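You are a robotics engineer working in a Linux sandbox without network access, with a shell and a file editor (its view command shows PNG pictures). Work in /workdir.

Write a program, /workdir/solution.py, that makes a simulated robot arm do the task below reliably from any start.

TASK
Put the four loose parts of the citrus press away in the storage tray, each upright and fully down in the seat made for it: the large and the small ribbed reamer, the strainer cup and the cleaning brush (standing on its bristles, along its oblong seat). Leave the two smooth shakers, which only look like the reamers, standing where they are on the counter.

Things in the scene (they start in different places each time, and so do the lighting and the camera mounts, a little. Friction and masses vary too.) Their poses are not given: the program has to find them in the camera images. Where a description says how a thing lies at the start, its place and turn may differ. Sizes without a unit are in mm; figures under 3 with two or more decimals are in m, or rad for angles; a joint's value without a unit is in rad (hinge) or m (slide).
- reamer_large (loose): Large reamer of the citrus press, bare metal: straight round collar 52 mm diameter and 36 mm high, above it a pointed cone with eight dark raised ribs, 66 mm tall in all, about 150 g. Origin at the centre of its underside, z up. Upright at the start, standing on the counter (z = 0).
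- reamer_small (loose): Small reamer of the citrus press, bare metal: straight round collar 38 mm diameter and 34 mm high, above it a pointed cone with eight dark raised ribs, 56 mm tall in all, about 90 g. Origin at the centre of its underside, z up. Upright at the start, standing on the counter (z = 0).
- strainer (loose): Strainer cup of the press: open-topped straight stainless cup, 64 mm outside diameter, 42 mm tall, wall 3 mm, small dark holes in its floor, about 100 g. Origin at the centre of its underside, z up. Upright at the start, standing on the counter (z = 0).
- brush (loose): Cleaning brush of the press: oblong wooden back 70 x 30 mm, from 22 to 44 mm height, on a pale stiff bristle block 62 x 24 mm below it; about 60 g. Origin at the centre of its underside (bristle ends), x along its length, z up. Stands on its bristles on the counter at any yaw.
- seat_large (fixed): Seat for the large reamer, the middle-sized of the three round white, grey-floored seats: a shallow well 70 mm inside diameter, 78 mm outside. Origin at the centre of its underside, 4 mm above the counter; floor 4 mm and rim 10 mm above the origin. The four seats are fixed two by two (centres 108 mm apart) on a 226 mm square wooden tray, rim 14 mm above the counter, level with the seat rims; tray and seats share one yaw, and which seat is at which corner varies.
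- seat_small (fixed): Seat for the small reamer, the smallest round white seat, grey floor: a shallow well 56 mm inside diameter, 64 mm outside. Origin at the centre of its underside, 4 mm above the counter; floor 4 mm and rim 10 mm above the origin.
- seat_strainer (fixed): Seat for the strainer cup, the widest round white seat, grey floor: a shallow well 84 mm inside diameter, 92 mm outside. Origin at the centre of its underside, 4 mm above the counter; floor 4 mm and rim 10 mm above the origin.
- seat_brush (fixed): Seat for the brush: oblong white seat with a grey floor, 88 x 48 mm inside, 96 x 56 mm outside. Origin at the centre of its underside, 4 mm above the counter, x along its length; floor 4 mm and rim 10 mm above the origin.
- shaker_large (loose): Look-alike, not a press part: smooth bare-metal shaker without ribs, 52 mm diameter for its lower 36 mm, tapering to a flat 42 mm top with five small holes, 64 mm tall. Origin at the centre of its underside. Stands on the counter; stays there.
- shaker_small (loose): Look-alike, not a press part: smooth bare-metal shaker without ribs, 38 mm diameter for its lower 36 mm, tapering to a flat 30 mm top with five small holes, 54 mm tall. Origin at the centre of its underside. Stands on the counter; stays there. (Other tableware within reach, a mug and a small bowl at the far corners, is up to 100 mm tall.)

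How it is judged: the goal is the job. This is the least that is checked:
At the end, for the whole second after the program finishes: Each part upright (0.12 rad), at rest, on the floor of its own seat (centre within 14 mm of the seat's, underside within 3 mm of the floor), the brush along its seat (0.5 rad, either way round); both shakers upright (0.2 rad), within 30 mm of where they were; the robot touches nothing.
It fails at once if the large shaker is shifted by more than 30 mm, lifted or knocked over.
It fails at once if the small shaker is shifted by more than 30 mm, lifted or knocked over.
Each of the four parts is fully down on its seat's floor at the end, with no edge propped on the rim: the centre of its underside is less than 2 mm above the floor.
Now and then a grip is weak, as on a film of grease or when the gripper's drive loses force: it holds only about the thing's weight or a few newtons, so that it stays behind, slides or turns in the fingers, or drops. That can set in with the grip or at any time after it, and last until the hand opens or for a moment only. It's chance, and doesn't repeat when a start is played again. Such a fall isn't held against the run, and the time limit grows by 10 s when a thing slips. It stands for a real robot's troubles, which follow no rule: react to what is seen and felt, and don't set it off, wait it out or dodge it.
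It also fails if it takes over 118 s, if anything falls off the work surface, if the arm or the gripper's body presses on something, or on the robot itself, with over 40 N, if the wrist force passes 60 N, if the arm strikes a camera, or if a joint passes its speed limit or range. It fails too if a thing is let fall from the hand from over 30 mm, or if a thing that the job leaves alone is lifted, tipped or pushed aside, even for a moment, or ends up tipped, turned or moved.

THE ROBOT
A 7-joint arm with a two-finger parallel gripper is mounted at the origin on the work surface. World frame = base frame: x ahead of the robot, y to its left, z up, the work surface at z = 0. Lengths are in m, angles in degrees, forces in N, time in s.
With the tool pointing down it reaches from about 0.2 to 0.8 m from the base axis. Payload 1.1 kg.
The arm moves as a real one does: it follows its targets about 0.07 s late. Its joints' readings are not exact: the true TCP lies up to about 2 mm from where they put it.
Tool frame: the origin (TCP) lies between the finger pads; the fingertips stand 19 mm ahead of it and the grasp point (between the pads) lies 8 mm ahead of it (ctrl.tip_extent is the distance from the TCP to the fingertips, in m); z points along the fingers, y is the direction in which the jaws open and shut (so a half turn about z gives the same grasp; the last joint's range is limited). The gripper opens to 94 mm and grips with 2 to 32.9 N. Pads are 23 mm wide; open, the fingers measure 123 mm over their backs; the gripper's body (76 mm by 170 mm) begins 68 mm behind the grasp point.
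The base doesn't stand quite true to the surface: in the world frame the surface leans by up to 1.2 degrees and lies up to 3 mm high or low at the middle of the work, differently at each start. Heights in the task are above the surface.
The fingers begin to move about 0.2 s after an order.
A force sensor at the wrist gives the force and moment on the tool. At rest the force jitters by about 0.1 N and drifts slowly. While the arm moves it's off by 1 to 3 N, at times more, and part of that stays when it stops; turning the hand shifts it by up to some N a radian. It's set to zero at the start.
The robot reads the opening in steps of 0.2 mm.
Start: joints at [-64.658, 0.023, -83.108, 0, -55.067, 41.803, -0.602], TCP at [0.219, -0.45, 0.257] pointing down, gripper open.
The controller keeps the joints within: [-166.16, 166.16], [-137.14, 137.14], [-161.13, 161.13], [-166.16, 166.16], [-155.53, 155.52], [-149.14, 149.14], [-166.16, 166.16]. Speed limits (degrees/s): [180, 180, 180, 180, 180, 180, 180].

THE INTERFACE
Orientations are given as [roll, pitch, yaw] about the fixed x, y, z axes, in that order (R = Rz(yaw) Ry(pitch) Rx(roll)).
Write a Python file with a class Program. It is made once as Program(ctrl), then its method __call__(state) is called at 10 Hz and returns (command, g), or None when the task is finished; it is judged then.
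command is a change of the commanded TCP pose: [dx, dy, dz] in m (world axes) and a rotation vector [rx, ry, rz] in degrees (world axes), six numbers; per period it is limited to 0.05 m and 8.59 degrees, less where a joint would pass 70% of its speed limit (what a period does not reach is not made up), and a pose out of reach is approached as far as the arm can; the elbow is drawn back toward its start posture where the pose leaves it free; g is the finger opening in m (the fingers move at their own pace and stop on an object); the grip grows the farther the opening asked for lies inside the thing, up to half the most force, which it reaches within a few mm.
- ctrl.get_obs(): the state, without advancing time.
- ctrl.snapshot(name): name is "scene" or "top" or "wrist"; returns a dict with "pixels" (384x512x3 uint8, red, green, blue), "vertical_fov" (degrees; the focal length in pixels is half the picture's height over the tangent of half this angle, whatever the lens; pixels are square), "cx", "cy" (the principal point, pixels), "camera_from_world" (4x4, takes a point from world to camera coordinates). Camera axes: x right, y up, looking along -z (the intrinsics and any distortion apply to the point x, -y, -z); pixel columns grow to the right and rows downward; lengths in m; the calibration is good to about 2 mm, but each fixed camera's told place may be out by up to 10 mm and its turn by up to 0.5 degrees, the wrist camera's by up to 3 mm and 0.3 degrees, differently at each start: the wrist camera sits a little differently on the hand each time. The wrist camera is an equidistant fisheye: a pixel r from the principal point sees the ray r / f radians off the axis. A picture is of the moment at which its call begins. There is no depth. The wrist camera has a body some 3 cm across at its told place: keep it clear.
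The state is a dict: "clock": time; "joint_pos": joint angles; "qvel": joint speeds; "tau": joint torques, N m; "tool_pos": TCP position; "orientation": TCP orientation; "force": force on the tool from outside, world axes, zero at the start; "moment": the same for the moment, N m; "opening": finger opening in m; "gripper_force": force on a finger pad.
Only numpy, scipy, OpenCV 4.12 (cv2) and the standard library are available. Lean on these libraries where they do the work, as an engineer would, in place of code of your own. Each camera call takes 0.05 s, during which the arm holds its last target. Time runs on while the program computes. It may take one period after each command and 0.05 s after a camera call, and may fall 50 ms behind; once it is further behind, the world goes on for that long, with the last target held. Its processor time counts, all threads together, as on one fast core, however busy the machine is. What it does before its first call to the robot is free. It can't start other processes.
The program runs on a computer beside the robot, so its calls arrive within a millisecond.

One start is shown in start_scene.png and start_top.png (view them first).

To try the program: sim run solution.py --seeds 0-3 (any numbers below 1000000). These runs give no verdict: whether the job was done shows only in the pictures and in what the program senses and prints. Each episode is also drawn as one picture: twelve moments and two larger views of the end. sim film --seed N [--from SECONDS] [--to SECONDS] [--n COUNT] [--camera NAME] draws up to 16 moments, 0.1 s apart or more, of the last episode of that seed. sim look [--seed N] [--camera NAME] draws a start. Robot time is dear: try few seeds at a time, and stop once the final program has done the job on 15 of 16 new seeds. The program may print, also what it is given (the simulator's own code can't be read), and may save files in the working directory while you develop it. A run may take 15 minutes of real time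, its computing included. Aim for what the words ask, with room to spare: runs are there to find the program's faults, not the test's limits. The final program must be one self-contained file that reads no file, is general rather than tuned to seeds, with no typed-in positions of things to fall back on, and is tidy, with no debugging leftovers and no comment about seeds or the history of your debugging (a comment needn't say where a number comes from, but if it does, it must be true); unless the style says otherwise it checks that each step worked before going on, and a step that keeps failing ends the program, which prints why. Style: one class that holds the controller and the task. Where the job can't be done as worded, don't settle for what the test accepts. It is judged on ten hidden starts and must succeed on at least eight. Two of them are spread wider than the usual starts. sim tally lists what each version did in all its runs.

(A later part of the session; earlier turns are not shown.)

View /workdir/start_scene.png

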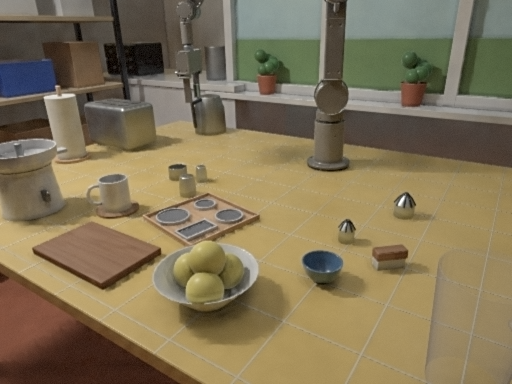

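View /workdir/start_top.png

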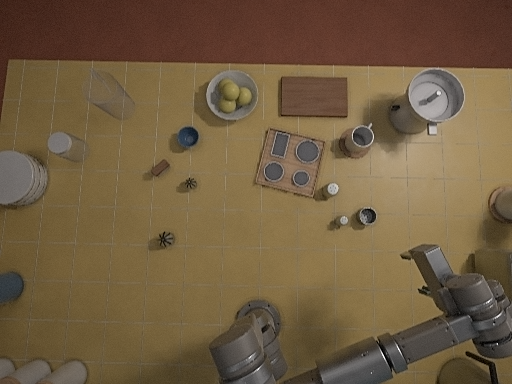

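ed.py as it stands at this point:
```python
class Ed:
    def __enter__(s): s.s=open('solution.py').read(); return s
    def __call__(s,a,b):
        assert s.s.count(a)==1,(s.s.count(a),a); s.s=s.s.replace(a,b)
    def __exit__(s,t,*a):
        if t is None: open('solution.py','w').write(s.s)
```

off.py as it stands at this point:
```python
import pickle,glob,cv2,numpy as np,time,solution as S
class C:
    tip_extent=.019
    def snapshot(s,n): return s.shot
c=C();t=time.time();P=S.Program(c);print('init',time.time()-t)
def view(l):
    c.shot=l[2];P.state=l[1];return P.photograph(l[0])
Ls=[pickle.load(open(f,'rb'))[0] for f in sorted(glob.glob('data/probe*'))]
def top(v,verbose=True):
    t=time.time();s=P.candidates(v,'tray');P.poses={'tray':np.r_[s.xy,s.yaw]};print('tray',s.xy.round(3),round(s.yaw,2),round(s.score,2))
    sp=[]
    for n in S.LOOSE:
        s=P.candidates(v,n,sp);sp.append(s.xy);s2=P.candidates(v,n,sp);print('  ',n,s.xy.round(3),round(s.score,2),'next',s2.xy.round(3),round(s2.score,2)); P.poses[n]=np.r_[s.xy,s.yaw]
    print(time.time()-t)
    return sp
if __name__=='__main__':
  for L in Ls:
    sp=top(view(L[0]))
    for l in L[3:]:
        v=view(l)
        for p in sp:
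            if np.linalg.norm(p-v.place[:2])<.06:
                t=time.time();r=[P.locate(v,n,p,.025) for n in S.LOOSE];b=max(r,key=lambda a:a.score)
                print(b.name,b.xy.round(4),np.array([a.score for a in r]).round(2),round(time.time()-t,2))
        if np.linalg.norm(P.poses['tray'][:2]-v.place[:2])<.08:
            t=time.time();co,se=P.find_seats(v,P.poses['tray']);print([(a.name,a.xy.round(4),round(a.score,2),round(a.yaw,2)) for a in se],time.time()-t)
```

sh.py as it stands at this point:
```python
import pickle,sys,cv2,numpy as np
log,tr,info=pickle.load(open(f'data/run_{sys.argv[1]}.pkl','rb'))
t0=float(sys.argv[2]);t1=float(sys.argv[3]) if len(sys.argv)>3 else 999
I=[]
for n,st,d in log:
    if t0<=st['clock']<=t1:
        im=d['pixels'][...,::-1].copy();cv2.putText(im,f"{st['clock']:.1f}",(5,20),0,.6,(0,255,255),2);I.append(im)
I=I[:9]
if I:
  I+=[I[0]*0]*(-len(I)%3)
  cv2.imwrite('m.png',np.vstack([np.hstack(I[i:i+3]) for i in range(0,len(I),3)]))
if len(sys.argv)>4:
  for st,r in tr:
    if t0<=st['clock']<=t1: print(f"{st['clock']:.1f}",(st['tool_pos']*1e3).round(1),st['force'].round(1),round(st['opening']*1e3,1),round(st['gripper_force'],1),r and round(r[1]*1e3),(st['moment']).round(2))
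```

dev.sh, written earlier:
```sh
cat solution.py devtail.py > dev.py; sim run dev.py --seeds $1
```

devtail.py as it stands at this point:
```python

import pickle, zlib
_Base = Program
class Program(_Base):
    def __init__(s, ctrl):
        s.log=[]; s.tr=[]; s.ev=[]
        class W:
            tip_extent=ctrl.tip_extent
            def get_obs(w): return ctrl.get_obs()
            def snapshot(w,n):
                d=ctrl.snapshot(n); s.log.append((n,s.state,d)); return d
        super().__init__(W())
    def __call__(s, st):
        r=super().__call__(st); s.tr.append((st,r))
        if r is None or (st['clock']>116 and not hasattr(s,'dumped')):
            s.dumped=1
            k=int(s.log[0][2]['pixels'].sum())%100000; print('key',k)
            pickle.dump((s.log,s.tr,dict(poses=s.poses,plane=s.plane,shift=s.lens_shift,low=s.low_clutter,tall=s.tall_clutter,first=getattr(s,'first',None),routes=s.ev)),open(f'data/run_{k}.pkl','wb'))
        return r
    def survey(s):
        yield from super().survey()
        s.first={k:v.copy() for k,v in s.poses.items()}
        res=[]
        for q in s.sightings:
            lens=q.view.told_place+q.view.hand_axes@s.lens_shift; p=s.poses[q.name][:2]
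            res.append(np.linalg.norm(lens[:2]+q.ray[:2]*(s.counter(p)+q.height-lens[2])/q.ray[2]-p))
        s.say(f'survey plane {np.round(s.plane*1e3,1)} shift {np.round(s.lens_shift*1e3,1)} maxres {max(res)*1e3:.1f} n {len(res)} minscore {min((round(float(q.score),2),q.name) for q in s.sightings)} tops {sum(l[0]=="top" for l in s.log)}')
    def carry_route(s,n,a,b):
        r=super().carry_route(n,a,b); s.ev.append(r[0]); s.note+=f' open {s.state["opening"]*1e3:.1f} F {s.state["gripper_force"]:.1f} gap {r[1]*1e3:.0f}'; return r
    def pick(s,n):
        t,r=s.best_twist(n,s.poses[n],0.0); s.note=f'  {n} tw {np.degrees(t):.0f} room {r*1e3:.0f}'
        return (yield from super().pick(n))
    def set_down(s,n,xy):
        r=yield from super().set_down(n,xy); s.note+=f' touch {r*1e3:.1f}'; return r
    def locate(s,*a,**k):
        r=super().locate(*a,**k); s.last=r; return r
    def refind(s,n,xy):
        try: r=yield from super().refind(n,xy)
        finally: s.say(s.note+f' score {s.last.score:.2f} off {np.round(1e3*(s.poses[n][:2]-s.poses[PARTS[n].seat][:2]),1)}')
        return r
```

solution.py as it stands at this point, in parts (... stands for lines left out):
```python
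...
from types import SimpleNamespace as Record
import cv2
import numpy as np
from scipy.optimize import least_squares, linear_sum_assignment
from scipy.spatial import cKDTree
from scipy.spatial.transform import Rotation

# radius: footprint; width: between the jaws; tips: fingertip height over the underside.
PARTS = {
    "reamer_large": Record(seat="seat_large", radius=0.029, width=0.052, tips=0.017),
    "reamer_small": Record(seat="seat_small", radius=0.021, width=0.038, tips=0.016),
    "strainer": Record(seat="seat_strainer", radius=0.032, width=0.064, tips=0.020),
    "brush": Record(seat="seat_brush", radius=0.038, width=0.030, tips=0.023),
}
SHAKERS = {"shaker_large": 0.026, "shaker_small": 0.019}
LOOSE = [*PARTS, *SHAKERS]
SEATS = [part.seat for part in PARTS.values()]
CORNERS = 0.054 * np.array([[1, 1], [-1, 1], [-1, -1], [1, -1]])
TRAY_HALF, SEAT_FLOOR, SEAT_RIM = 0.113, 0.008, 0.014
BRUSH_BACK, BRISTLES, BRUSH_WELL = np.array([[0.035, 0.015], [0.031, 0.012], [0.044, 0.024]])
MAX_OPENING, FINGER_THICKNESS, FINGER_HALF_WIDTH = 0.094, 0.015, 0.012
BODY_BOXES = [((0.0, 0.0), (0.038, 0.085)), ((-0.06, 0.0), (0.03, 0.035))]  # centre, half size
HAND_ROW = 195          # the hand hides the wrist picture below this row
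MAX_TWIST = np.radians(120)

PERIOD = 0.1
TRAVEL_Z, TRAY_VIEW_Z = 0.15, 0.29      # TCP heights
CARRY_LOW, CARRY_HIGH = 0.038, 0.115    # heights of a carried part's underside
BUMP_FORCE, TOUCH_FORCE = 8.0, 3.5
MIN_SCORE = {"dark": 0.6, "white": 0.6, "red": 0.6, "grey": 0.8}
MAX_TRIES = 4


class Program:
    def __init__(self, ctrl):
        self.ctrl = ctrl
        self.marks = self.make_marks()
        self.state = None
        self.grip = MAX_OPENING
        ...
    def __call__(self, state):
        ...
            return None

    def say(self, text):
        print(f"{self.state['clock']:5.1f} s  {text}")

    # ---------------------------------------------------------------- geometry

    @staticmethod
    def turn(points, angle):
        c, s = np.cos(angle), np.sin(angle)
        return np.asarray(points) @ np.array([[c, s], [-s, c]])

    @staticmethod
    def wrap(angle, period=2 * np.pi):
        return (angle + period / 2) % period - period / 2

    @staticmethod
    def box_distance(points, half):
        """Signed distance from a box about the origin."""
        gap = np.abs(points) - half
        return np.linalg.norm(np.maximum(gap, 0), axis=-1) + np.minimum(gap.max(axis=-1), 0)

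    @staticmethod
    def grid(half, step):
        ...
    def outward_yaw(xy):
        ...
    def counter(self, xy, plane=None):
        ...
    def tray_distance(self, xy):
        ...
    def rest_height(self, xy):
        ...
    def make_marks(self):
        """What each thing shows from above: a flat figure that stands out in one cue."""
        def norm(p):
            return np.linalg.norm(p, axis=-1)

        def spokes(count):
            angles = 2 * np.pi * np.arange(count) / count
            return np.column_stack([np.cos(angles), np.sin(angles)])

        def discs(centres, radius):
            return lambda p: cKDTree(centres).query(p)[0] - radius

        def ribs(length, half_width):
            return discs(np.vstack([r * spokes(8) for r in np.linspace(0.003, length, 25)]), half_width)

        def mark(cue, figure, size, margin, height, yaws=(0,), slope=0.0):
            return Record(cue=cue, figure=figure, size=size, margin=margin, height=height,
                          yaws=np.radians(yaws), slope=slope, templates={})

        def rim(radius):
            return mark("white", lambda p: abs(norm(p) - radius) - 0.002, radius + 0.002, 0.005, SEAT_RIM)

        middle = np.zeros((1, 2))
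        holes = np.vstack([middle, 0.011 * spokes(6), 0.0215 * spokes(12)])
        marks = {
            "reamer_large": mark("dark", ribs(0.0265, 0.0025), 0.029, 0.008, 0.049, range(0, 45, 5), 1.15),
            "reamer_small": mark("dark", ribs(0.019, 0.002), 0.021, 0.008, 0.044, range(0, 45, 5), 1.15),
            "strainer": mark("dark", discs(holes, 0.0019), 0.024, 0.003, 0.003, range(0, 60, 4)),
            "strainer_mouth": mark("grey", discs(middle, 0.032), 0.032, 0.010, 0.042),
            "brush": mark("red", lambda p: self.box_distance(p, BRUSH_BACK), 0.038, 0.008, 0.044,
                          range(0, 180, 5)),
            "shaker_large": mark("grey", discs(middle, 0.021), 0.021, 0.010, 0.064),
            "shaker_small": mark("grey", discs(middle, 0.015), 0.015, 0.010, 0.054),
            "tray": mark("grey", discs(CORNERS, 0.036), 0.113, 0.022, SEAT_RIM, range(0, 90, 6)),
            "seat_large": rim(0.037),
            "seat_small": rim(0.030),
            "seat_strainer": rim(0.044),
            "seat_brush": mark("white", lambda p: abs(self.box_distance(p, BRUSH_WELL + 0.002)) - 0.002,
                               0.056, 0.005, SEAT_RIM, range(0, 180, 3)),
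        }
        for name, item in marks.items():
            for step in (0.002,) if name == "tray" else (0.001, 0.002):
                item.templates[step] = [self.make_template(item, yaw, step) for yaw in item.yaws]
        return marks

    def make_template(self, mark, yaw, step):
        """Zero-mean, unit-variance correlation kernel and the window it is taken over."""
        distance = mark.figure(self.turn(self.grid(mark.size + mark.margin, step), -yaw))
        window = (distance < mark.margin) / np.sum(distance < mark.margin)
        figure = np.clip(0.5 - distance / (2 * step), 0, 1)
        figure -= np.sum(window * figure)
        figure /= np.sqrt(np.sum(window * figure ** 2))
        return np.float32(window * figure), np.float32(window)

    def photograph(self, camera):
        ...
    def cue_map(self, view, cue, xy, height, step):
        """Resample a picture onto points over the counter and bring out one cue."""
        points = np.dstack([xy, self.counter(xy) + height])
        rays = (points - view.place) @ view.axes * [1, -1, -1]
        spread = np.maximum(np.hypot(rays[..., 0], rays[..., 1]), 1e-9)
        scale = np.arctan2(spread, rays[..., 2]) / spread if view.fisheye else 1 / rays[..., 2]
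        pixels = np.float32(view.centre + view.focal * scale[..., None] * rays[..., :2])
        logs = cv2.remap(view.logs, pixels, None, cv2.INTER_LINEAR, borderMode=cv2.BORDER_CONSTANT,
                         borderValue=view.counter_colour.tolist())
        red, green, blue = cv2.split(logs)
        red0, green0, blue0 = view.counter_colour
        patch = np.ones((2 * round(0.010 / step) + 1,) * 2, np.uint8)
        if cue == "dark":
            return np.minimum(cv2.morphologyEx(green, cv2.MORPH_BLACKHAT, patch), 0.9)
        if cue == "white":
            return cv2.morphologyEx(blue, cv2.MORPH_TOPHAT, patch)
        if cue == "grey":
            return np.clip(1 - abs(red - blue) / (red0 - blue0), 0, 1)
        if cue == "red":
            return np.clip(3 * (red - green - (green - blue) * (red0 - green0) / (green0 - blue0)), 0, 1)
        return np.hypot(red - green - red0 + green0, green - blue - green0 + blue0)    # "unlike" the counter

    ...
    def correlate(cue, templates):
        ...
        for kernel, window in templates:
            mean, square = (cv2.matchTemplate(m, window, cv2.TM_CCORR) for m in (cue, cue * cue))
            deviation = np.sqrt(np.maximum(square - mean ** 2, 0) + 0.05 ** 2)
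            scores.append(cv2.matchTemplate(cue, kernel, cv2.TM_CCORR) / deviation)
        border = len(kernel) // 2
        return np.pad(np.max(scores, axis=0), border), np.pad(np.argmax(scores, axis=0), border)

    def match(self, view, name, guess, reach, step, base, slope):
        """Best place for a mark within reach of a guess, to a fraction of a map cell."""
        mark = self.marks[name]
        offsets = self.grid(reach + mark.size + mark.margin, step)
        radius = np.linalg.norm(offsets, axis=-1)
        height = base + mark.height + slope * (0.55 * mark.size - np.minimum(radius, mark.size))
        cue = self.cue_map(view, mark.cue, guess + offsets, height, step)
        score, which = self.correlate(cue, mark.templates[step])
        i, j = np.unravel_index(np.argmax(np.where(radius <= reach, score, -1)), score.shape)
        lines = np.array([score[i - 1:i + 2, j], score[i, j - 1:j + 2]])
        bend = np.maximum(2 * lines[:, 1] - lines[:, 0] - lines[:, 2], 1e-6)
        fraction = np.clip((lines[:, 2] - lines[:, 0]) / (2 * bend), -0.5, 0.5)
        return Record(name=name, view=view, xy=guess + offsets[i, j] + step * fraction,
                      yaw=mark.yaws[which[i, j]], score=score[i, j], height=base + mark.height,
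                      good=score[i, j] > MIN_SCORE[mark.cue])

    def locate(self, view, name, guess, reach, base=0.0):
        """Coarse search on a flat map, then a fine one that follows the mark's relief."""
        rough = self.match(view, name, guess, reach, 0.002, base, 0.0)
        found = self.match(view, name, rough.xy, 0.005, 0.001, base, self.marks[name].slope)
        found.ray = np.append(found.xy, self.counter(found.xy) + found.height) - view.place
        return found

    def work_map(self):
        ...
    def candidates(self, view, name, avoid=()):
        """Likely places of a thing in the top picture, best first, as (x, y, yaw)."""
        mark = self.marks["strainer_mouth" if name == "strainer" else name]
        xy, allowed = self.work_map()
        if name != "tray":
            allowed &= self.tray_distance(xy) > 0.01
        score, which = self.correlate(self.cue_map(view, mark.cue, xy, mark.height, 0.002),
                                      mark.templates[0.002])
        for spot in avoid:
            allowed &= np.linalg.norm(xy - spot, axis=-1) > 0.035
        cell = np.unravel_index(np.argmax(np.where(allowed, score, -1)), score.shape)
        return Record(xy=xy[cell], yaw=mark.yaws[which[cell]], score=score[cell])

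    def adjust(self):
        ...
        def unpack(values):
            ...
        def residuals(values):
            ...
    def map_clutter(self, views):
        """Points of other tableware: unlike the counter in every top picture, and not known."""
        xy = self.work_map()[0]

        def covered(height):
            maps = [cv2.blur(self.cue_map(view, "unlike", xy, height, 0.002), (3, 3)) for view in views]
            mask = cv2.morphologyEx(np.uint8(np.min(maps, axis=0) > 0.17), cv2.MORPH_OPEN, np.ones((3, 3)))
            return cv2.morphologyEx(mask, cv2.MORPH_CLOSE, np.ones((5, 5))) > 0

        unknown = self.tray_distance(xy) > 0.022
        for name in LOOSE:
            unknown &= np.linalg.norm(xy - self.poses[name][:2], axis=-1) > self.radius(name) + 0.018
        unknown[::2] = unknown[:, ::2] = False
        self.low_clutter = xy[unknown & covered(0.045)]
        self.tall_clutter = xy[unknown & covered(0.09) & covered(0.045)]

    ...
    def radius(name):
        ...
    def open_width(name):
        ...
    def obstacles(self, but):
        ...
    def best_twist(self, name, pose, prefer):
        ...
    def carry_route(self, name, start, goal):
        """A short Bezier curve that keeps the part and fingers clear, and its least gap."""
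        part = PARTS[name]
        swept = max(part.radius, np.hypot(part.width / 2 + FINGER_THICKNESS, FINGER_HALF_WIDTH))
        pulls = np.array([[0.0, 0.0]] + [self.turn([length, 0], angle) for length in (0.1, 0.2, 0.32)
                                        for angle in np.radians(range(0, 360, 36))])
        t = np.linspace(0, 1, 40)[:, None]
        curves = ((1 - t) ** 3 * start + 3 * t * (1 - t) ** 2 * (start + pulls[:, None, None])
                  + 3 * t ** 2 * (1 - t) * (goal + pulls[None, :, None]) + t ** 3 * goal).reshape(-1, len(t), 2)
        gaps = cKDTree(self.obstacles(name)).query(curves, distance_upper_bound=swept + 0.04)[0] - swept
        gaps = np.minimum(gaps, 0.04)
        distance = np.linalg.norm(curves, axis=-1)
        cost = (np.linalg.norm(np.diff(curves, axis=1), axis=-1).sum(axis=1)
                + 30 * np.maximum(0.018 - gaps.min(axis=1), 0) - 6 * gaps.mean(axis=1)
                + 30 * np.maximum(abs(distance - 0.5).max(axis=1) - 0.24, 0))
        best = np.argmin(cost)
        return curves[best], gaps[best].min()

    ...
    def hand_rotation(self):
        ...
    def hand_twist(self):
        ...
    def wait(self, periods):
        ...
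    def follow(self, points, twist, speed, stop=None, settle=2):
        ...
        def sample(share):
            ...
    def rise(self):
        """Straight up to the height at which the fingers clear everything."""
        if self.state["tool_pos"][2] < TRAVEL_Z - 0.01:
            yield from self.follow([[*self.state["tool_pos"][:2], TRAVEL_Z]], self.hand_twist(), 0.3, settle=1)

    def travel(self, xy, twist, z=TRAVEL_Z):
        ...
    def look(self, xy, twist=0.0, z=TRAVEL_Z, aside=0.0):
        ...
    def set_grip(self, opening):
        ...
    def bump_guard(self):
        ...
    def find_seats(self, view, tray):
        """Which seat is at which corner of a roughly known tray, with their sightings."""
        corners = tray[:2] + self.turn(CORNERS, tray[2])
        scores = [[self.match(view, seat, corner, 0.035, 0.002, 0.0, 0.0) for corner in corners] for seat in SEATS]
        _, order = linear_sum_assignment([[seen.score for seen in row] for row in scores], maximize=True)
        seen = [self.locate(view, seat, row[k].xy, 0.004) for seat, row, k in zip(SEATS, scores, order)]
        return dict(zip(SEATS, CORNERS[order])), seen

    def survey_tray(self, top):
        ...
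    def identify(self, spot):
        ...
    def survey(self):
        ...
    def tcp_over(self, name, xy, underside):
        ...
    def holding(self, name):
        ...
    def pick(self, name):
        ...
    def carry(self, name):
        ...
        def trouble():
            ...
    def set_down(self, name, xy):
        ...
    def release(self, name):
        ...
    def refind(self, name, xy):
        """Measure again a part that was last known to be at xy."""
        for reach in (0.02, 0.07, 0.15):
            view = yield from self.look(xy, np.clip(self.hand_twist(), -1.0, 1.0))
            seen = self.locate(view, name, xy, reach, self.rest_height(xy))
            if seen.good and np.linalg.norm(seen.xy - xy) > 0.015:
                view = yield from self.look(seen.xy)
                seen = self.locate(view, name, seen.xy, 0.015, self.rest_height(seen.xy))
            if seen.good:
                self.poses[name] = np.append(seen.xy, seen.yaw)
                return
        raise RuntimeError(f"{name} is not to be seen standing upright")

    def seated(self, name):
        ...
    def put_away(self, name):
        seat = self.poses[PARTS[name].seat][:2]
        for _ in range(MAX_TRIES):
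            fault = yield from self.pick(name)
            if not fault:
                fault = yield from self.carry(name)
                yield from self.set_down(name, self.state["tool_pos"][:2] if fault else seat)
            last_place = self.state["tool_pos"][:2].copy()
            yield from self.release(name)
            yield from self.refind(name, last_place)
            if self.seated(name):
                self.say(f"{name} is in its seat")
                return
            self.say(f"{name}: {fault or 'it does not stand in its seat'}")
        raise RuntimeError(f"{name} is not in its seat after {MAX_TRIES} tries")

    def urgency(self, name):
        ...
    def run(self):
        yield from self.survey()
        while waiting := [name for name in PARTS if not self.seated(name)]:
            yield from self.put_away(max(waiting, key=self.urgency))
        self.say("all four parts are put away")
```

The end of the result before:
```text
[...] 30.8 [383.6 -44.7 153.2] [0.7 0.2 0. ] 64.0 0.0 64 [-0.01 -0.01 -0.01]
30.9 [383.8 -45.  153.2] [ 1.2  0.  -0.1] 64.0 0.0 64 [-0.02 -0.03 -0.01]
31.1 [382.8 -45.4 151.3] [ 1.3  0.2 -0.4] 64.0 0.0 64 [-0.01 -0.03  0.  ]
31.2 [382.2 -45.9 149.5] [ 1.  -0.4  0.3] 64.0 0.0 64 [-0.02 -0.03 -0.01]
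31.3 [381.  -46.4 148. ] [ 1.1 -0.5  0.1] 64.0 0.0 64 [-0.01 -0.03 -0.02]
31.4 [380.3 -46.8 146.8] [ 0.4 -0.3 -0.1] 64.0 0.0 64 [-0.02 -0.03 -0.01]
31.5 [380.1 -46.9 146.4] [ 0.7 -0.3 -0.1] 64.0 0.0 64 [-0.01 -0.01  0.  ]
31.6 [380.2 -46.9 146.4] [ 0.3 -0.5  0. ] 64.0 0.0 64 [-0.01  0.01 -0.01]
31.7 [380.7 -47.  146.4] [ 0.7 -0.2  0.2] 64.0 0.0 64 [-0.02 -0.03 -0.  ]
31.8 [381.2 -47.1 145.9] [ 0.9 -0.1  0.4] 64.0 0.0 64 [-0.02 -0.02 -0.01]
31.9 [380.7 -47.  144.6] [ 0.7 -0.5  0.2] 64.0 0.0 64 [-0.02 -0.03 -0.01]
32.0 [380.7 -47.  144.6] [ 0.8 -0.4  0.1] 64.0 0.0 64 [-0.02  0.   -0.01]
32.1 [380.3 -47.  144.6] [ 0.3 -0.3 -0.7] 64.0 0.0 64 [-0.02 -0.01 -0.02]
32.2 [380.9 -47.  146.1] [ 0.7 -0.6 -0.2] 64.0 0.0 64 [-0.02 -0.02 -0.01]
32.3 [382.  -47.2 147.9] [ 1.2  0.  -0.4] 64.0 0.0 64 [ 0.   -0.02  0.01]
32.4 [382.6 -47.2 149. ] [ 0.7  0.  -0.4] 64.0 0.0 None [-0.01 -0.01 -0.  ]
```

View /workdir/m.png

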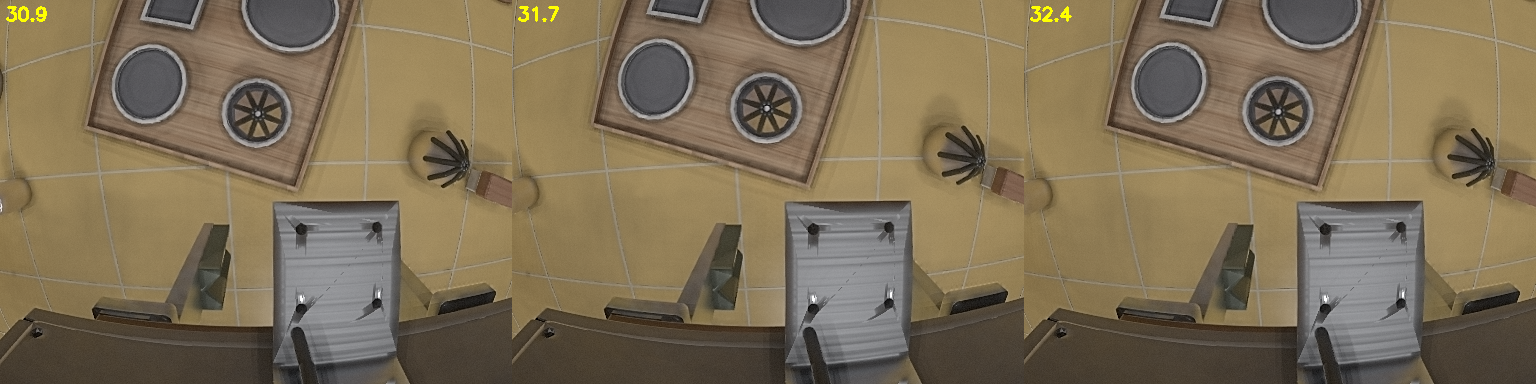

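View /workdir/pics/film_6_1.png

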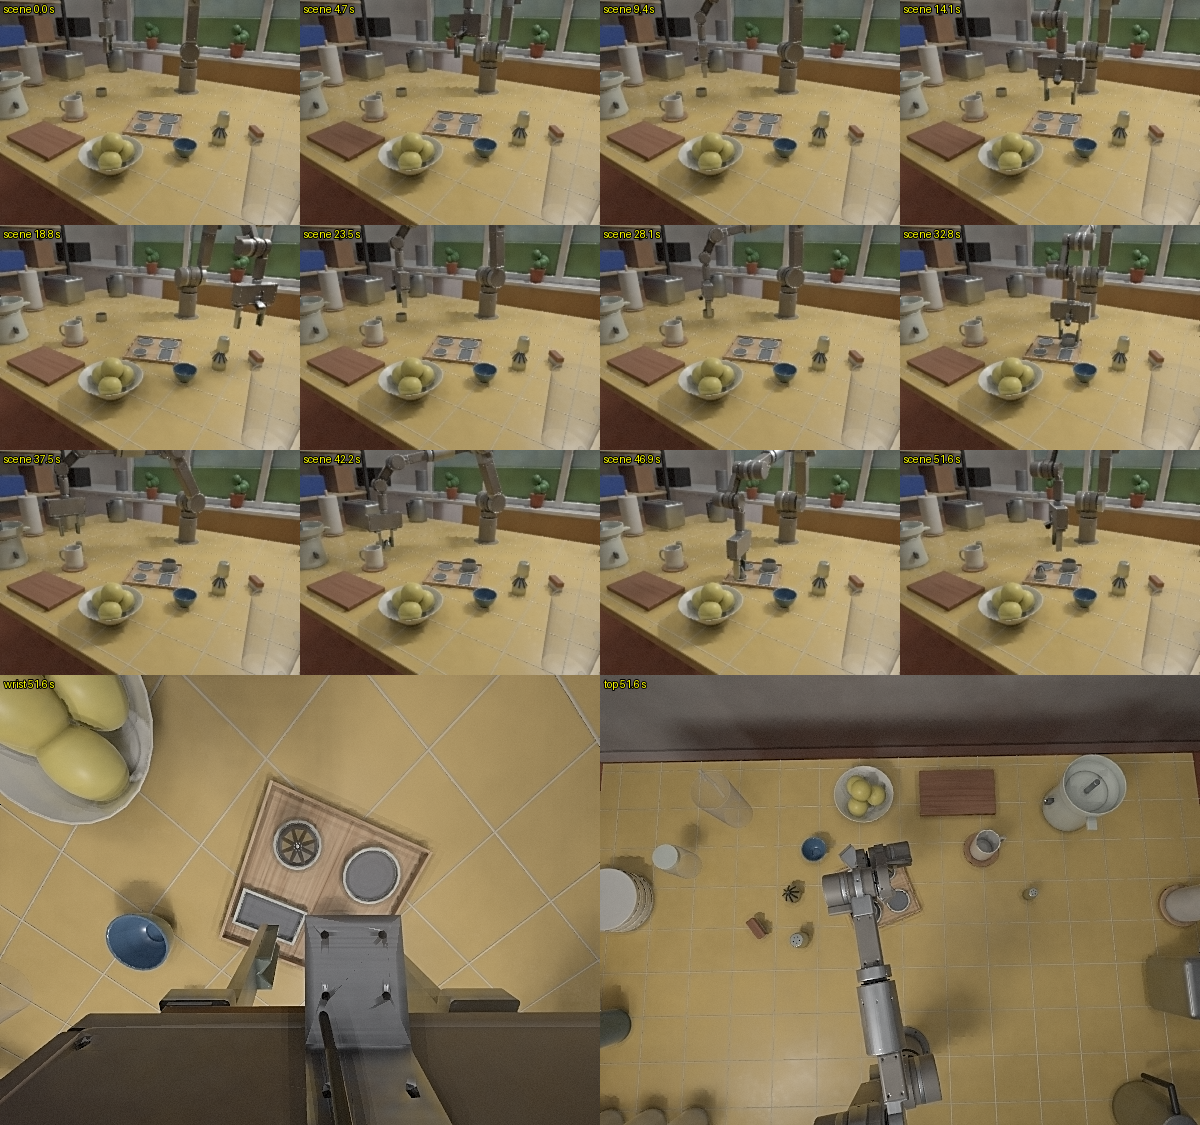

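```bash
cd /workdir; python3 - <<'E'
from ed import Ed
with Ed() as rep:
    rep('''        def mark(cue, figure, size, margin, height, yaws=(0,), slope=0.0):
            return Record(cue=cue, figure=figure, size=size, margin=margin, height=height,
                          yaws=np.radians(yaws), slope=slope, templates={})
''','''        def mark(cue, figure, size, margin, height, yaws=(0,), slope=0.0):
            return Record(cue=cue, figure=figure, size=size, margin=margin, height=height,
                          yaws=np.radians(yaws), slope=slope, templates={}, within=np.inf)
''')
    rep('''        for name, item in marks.items():
''','''        # The ribs' tips tell the reamers apart, but only their cones look alike on any ground.
        for name in ("reamer_large", "reamer_small"):
            marks[name + "_cone"] = Record(**{**vars(marks[name]), "templates": {},
                                              "within": PARTS[name].width / 2 - 0.002})
        for name, item in marks.items():
''')
    rep('''        distance = mark.figure(self.turn(self.grid(mark.size + mark.margin, step), -yaw))
        window = (distance < mark.margin) / np.sum(distance < mark.margin)
''','''        cells = self.grid(mark.size + mark.margin, step)
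        distance = mark.figure(self.turn(cells, -yaw))
        window = (distance < mark.margin) & (np.linalg.norm(cells, axis=-1) < mark.within)
        window = window / window.sum()
''')
    rep("def match(self, view, name, guess, reach, step, base, slope):","def match(self, view, name, guess, reach, step, base=0.0, slope=0.0, avoid=()):")
    rep('''        i, j = np.unravel_index(np.argmax(np.where(radius <= reach, score, -1)), score.shape)
''','''        i, j = self.best_cell(score, guess + offsets, radius <= reach, avoid)
''')
    rep('''    def match(self''','''    @staticmethod
    def best_cell(score, xy, allowed, avoid):
        for spot in avoid:
            allowed = allowed & (np.linalg.norm(xy - spot, axis=-1) > 0.035)
        return np.unravel_index(np.argmax(np.where(allowed, score, -1)), score.shape)

    def match(self''')
    rep('''        for spot in avoid:
            allowed &= np.linalg.norm(xy - spot, axis=-1) > 0.035
        cell = np.unravel_index(np.argmax(np.where(allowed, score, -1)), score.shape)
''','''        cell = self.best_cell(score, xy, allowed, avoid)
''')
    rep("def locate(self, view, name, guess, reach, base=0.0):","def locate(self, view, name, guess, reach, base=0.0, avoid=()):")
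    rep("reach, 0.002, base, 0.0)","reach, 0.002, base, avoid=avoid)")
    rep("0.035, 0.002, 0.0, 0.0)","0.035, 0.002)")
    rep('''        for reach in (0.02, 0.07, 0.15):
            view = yield from self.look(xy, np.clip(self.hand_twist(), -1.0, 1.0))
            seen = self.locate(view, name, xy, reach, self.rest_height(xy))
''','''        mark = name + "_cone" if name + "_cone" in self.marks else name
        others = [self.poses[other][:2] for other in LOOSE if other != name]
        for reach in (0.02, 0.07, 0.15):
            view = yield from self.look(xy, np.clip(self.hand_twist(), -1.0, 1.0))
            seen = self.locate(view, mark, xy, reach, self.rest_height(xy), others)
''')
    rep("seen = self.locate(view, name, seen.xy, 0.015, self.rest","seen = self.locate(view, mark, seen.xy, 0.015, self.rest")
    rep("self.hand_twist(), 0.3, settle=1)","self.hand_twist(), 0.15, settle=1)")
    rep("- 6 * gaps.mean","- 4 * gaps.mean")
E
cat > off2.py <<'E'
from off import *
for k in (92940,57915):
    log,tr,info=pickle.load(open(f'data/run_{k}.pkl','rb'));P.plane=info['plane'];P.lens_shift=info['shift']
    for l in log[-3:]:
        s=info['poses']['seat_small'][:2];r=P.locate(view(l),'reamer_small_cone',s,.07,.008);print(r.score,(r.xy-s)*1e3)
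E
python3 off2.py; sh dev.sh 1-4
```

```text
init 0.2865774631500244
0.8953375 [-0.21184758 -0.77469439]
0.8892995 [-0.20952881 -0.71344181]
0.8929193 [-0.21713529 -0.71815151]
0.8237863 [-0.78514606 -0.17437481]
0.85350025 [-0.73604364 -0.23438451]
0.8318951 [-0.77007524 -0.17067244]
seed 1: ran (74.67 s, 3.02 s of it while the program computed)
  peaks (forces smoothed over 0.04 s; joint_speed as a share of its limit): {'wrist_N': 9.84, 'joint_speed': 0.44}
  printed:
     20.0 s  survey plane [ 0.9 -8.7 -0.5] shift [-1.8 -3.5] maxres 0.3 n 19 minscore (0.8, 'seat_large') tops 2
     34.3 s    strainer tw 0 room 25 open 64.2 F 16.4 gap 40 touch -1.1 score 0.80 off [ 1.1 -1.3]
     34.3 s  strainer is in its seat
     48.6 s    reamer_small tw -80 room 25 open 37.4 F 16.4 gap 33 touch -0.0 score 0.85 off [-0.8 -0.4]
     48.6 s  reamer_small is in its seat
     60.6 s    brush tw -15 room 25 open 30.1 F 16.3 gap 10 touch -1.2 score 0.93 off [-0.1 -1.9]
     60.6 s  brush is in its seat
     73.3 s    reamer_large tw 0 room 25 open 51.5 F 16.4 gap 20 touch 0.6 score 0.86 off [ 0.5 -1.1]
     73.3 s  reamer_large is in its seat
     73.3 s  all four parts are put away
    key 57915
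seed 2: ran (72.75 s, 3.1 s of it while the program computed)
  peaks (forces smoothed over 0.04 s; joint_speed as a share of its limit): {'wrist_N': 10.37, 'joint_speed': 0.44}
  printed:
     18.6 s  survey plane [-0.1 -1.7 13.1] shift [-2.4  0.2] maxres 0.3 n 19 minscore (0.73, 'seat_brush') tops 2
     32.8 s    strainer tw 0 room 25 open 64.3 F 16.4 gap 20 touch 0.9 score 0.77 off [0.6 0.4]
     32.8 s  strainer is in its seat
     43.8 s    reamer_small tw 0 room 25 open 37.4 F 16.4 gap 40 touch -1.5 score 0.90 off [ 0.3 -1.7]
     43.8 s  reamer_small is in its seat
     57.4 s    reamer_large tw -10 room 0 open 51.3 F 16.4 gap 29 touch 1.0 score 0.92 off [ 0.6 -1.4]
     57.4 s  reamer_large is in its seat
     71.3 s    brush tw -10 room -17 open 30.1 F 16.2 gap 20 touch -1.7 score 0.93 off [-0.6 -0.8]
     71.3 s  brush is in its seat
     71.3 s  all four parts are put away
    key 22684
seed 3: ran (67.74 s, 3.09 s of it while the program computed)
  peaks (forces smoothed over 0.04 s; joint_speed as a share of its limit): {'wrist_N': 9.78, 'joint_speed': 0.44}
  printed:
     18.8 s  survey plane [-0.9 11.1  1.6] shift [-0.5 -1.7] maxres 0.3 n 19 minscore (0.62, 'seat_brush') tops 2
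     29.9 s    strainer tw 0 room 25 open 63.0 F 16.4 gap 40 touch 1.5 score 0.71 off [ 1.4 -1.6]
     29.9 s  strainer is in its seat
     41.5 s    reamer_small tw 0 room 25 open 37.2 F 16.4 gap 40 touch 2.8 score 0.87 off [ 0.8 -1.4]
     41.5 s  reamer_small is in its seat
     53.4 s    reamer_large tw -20 room 2 open 51.5 F 16.4 gap 25 touch 0.2 score 0.91 off [-0.3 -1.9]
     53.4 s  reamer_large is in its seat
     66.3 s    brush tw -35 room -15 open 30.1 F 16.3 gap 20 touch 1.1 score 0.91 off [ 2.1 -1.3]
     66.3 s  brush is in its seat
     66.3 s  all four parts are put away
    key 34219
seed 4: ran (73.36 s, 3.01 s of it while the program computed)
  peaks (forces smoothed over 0.04 s; joint_speed as a share of its limit): {'wrist_N': 10.9, 'joint_speed': 0.44}
  printed:
     19.0 s  survey plane [ 1.7 -6.6 -4.5] shift [-0.1 -1.5] maxres 0.3 n 19 minscore (0.81, 'strainer') tops 2
     31.8 s    reamer_small tw 5 room 25 open 37.4 F 16.4 gap 28 touch 2.2 score 0.89 off [ 0.3 -0.8]
     31.8 s  reamer_small is in its seat
     46.2 s    brush tw -66 room 25 open 29.9 F 16.4 gap 19 touch 4.4 score 0.92 off [-0.1 -0.1]
     46.2 s  brush is in its seat
     60.5 s    strainer tw 0 room 25 open 63.0 F 16.4 gap 15 touch -2.3 score 0.82 off [ 0.2 -1.9]
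     60.5 s  strainer is in its seat
     72.0 s    reamer_large tw 0 room 25 open 51.5 F 16.4 gap 26 touch -0.8 score 0.93 off [ 1.2 -2.1]
     72.0 s  reamer_large is in its seat
     72.0 s  all four parts are put away
    key 92940
seed 1 drawn, picture: /workdir/pics/film_10_1.png
seed 2 drawn, picture: /workdir/pics/film_10_2.png
seed 3 drawn, picture: /workdir/pics/film_10_3.png
seed 4 drawn, picture: /workdir/pics/film_10_4.png
4 run
```

```bash
cd /workdir; cat > mp.py <<'E'
from off import *
import sys
o=[]
for k in sys.argv[1:]:
    log,tr,info=pickle.load(open(f'data/run_{k}.pkl','rb'));P.plane=info['plane'];P.poses=info['first'] or info['poses']
    v=view(log[0]);s=P.candidates(v,'tray');v.place[:2]+=P.poses['tray'][:2]-s.xy
    st=.0016
    x,y=np.meshgrid(np.arange(0.82,0.2,-st),np.arange(0.6,-0.6,-st),indexing='ij')
    r=(np.dstack([x,y,P.counter(np.dstack([x,y]))+.045])-v.place)@v.axes*[1,-1,-1]
    I=cv2.remap(log[0][2]['pixels'],np.float32(v.centre+v.focal*r[...,:2]/r[...,2:]),None,cv2.INTER_CUBIC)[...,::-1].copy()
    px=lambda p:(int((.6-p[1])/st),int((.82-p[0])/st))
    for p in info['low']: cv2.circle(I,px(p),0,(0,255,0),-1)
    for p in info['tall']: cv2.circle(I,px(p),0,(0,0,255),-1)
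    for n,p in P.poses.items(): cv2.circle(I,px(p),2,(255,0,255),-1)
    for r in info['routes']: cv2.polylines(I,[np.array([px(p) for p in r])],False,(255,255,0))
    cv2.putText(I,k,(5,20),0,.6,(0,255,255),2);o.append(I)
o+=[o[0]*0]*(len(o)%2)
cv2.imwrite('m.png',np.vstack([np.hstack(o[i:i+2]) for i in range(0,len(o),2)]))
E
python3 mp.py 57915 22684 34219 92940; cp m.png m2.png; python3 sh.py 34219 1 19
```

View /workdir/m2.png

View /workdir/m.png

```text
init 0.2630648612976074
```

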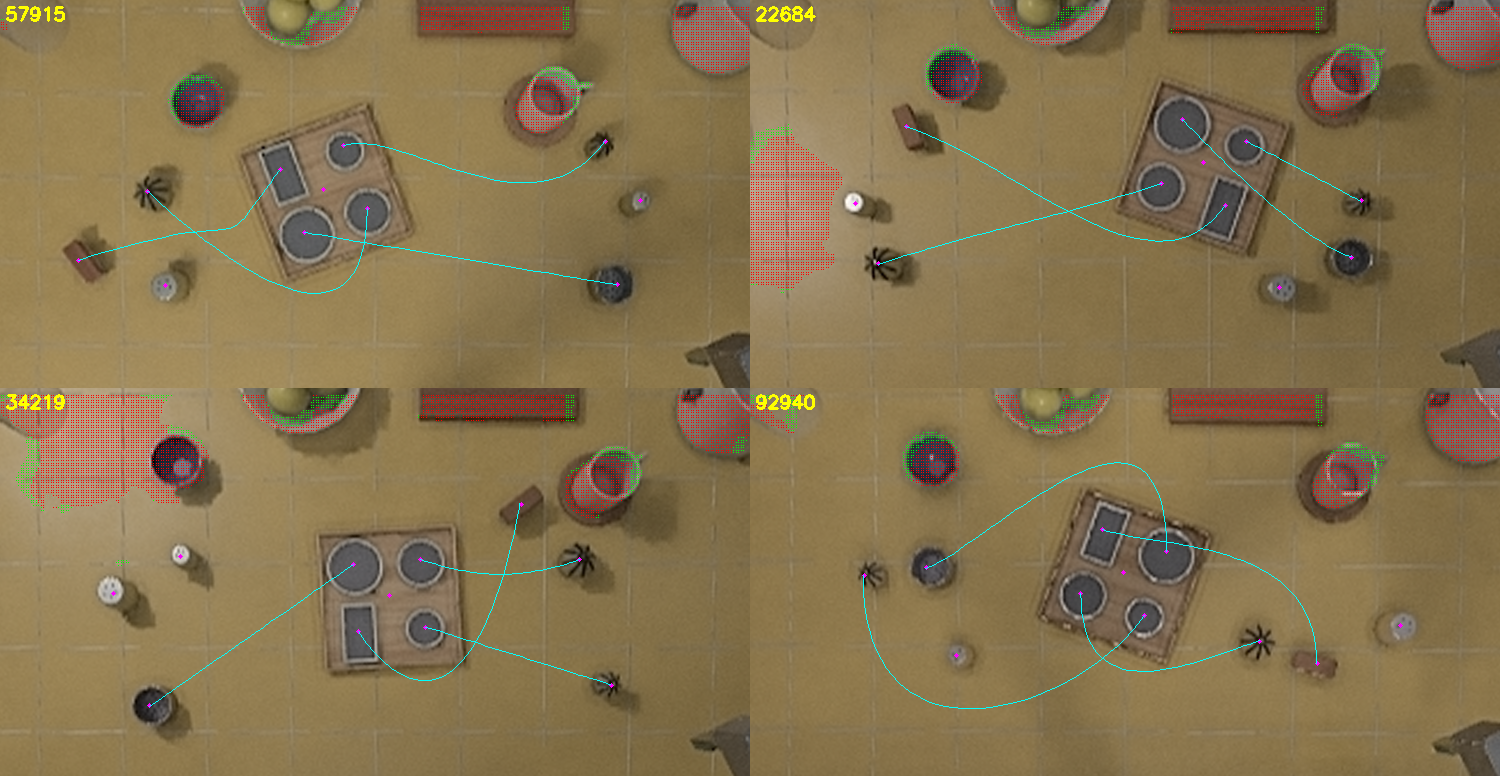

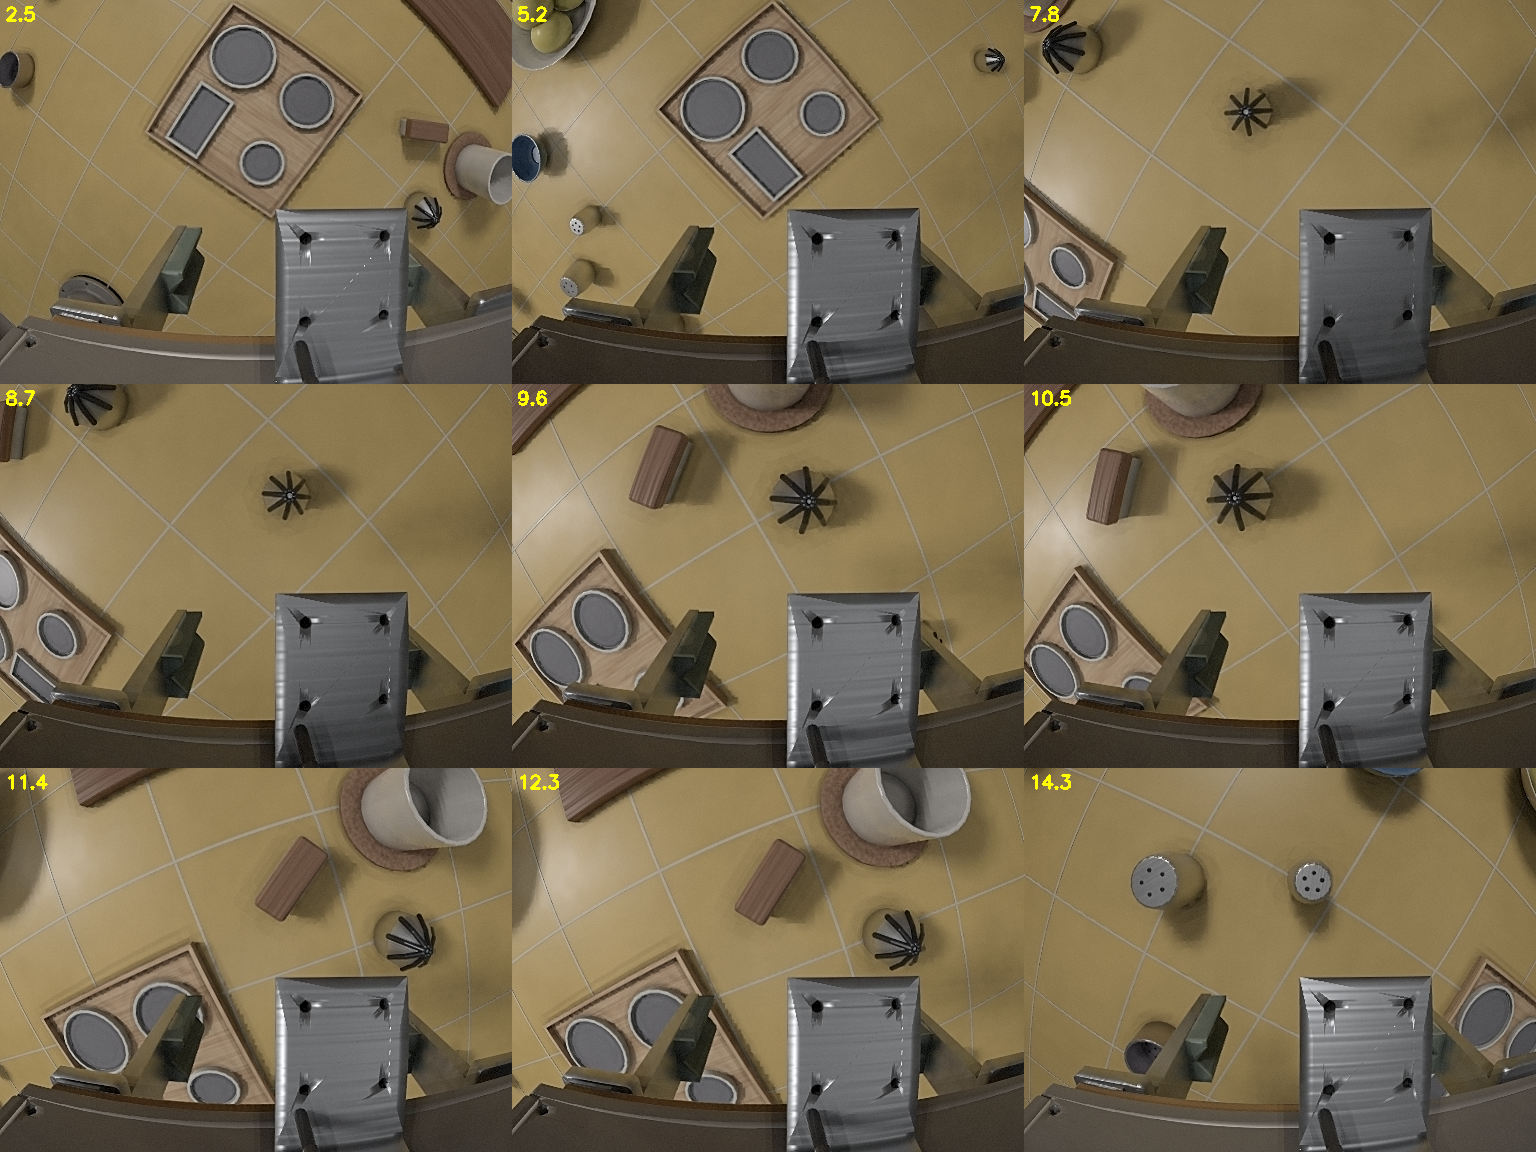

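```bash
cd /workdir; python3 - <<'E'
from ed import Ed
with Ed() as rep:
    rep('''        return np.hypot(red - green - red0 + green0, green - blue - green0 + blue0)    # "unlike" the counter
''','''        # "unlike" the counter; the top-hat takes out broad patches of glare.
        unlike = cv2.blur(np.hypot(red - green - red0 + green0, green - blue - green0 + blue0), (3, 3))
        return cv2.morphologyEx(unlike, cv2.MORPH_TOPHAT, np.ones((round(0.14 / step) + 1,) * 2))
''')
    rep('''[cv2.blur(self.cue_map(view, "unlike", xy, height, 0.002), (3, 3)) for''','''[self.cue_map(view, "unlike", xy, height, 0.002) for''')
    rep("covered(0.09) & covered(0.045)","covered(0.095) & covered(0.015)")
    rep("width=0.030, tips=0.023","width=0.030, tips=0.027")
    rep('"white": 0.6','"white": 0.5')
    rep('''        while waiting := [name for name in PARTS if not self.seated(name)]:
            yield from self.put_away(max(waiting, key=self.urgency))
        self.say("all four parts are put away")
''','''        for _ in range(MAX_TRIES):
            while waiting := [name for name in PARTS if not self.seated(name)]:
                last = max(waiting, key=self.urgency)
                yield from self.put_away(last)
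            for name in PARTS:      # none may have been disturbed by a later one
                if name != last and self.state["clock"] < LAST_CHECK_TIME:
                    yield from self.refind(name, self.poses[name][:2])
            if all(self.seated(name) for name in PARTS):
                self.say("all four parts are put away")
                return
        raise RuntimeError("the parts do not stay in their seats")
''')
    rep("        yield from self.survey()\n","        yield from self.survey()\n        last = None\n")
    rep("MAX_TRIES = 4\n","MAX_TRIES = 4\nLAST_CHECK_TIME = 112.0\n")
E
sed -i "s/^    st=.0016/    st=.0016\n    if 1:\n        tv=[view(l) for l in log if l[0]=='top']\n        for q in tv: q.place+=v.place-v.told_place\n        P.map_clutter(tv);info['low']=P.low_clutter;info['tall']=P.tall_clutter/" mp.py
sed -i "s/finally: s.say(s.note+f' score/finally: s.note, nt = '  check '+n, s.note; s.say(nt+f' score/" devtail.py
python3 mp.py 57915 22684 34219 92940
```

View /workdir/m.png

```text
init 0.24895310401916504
```

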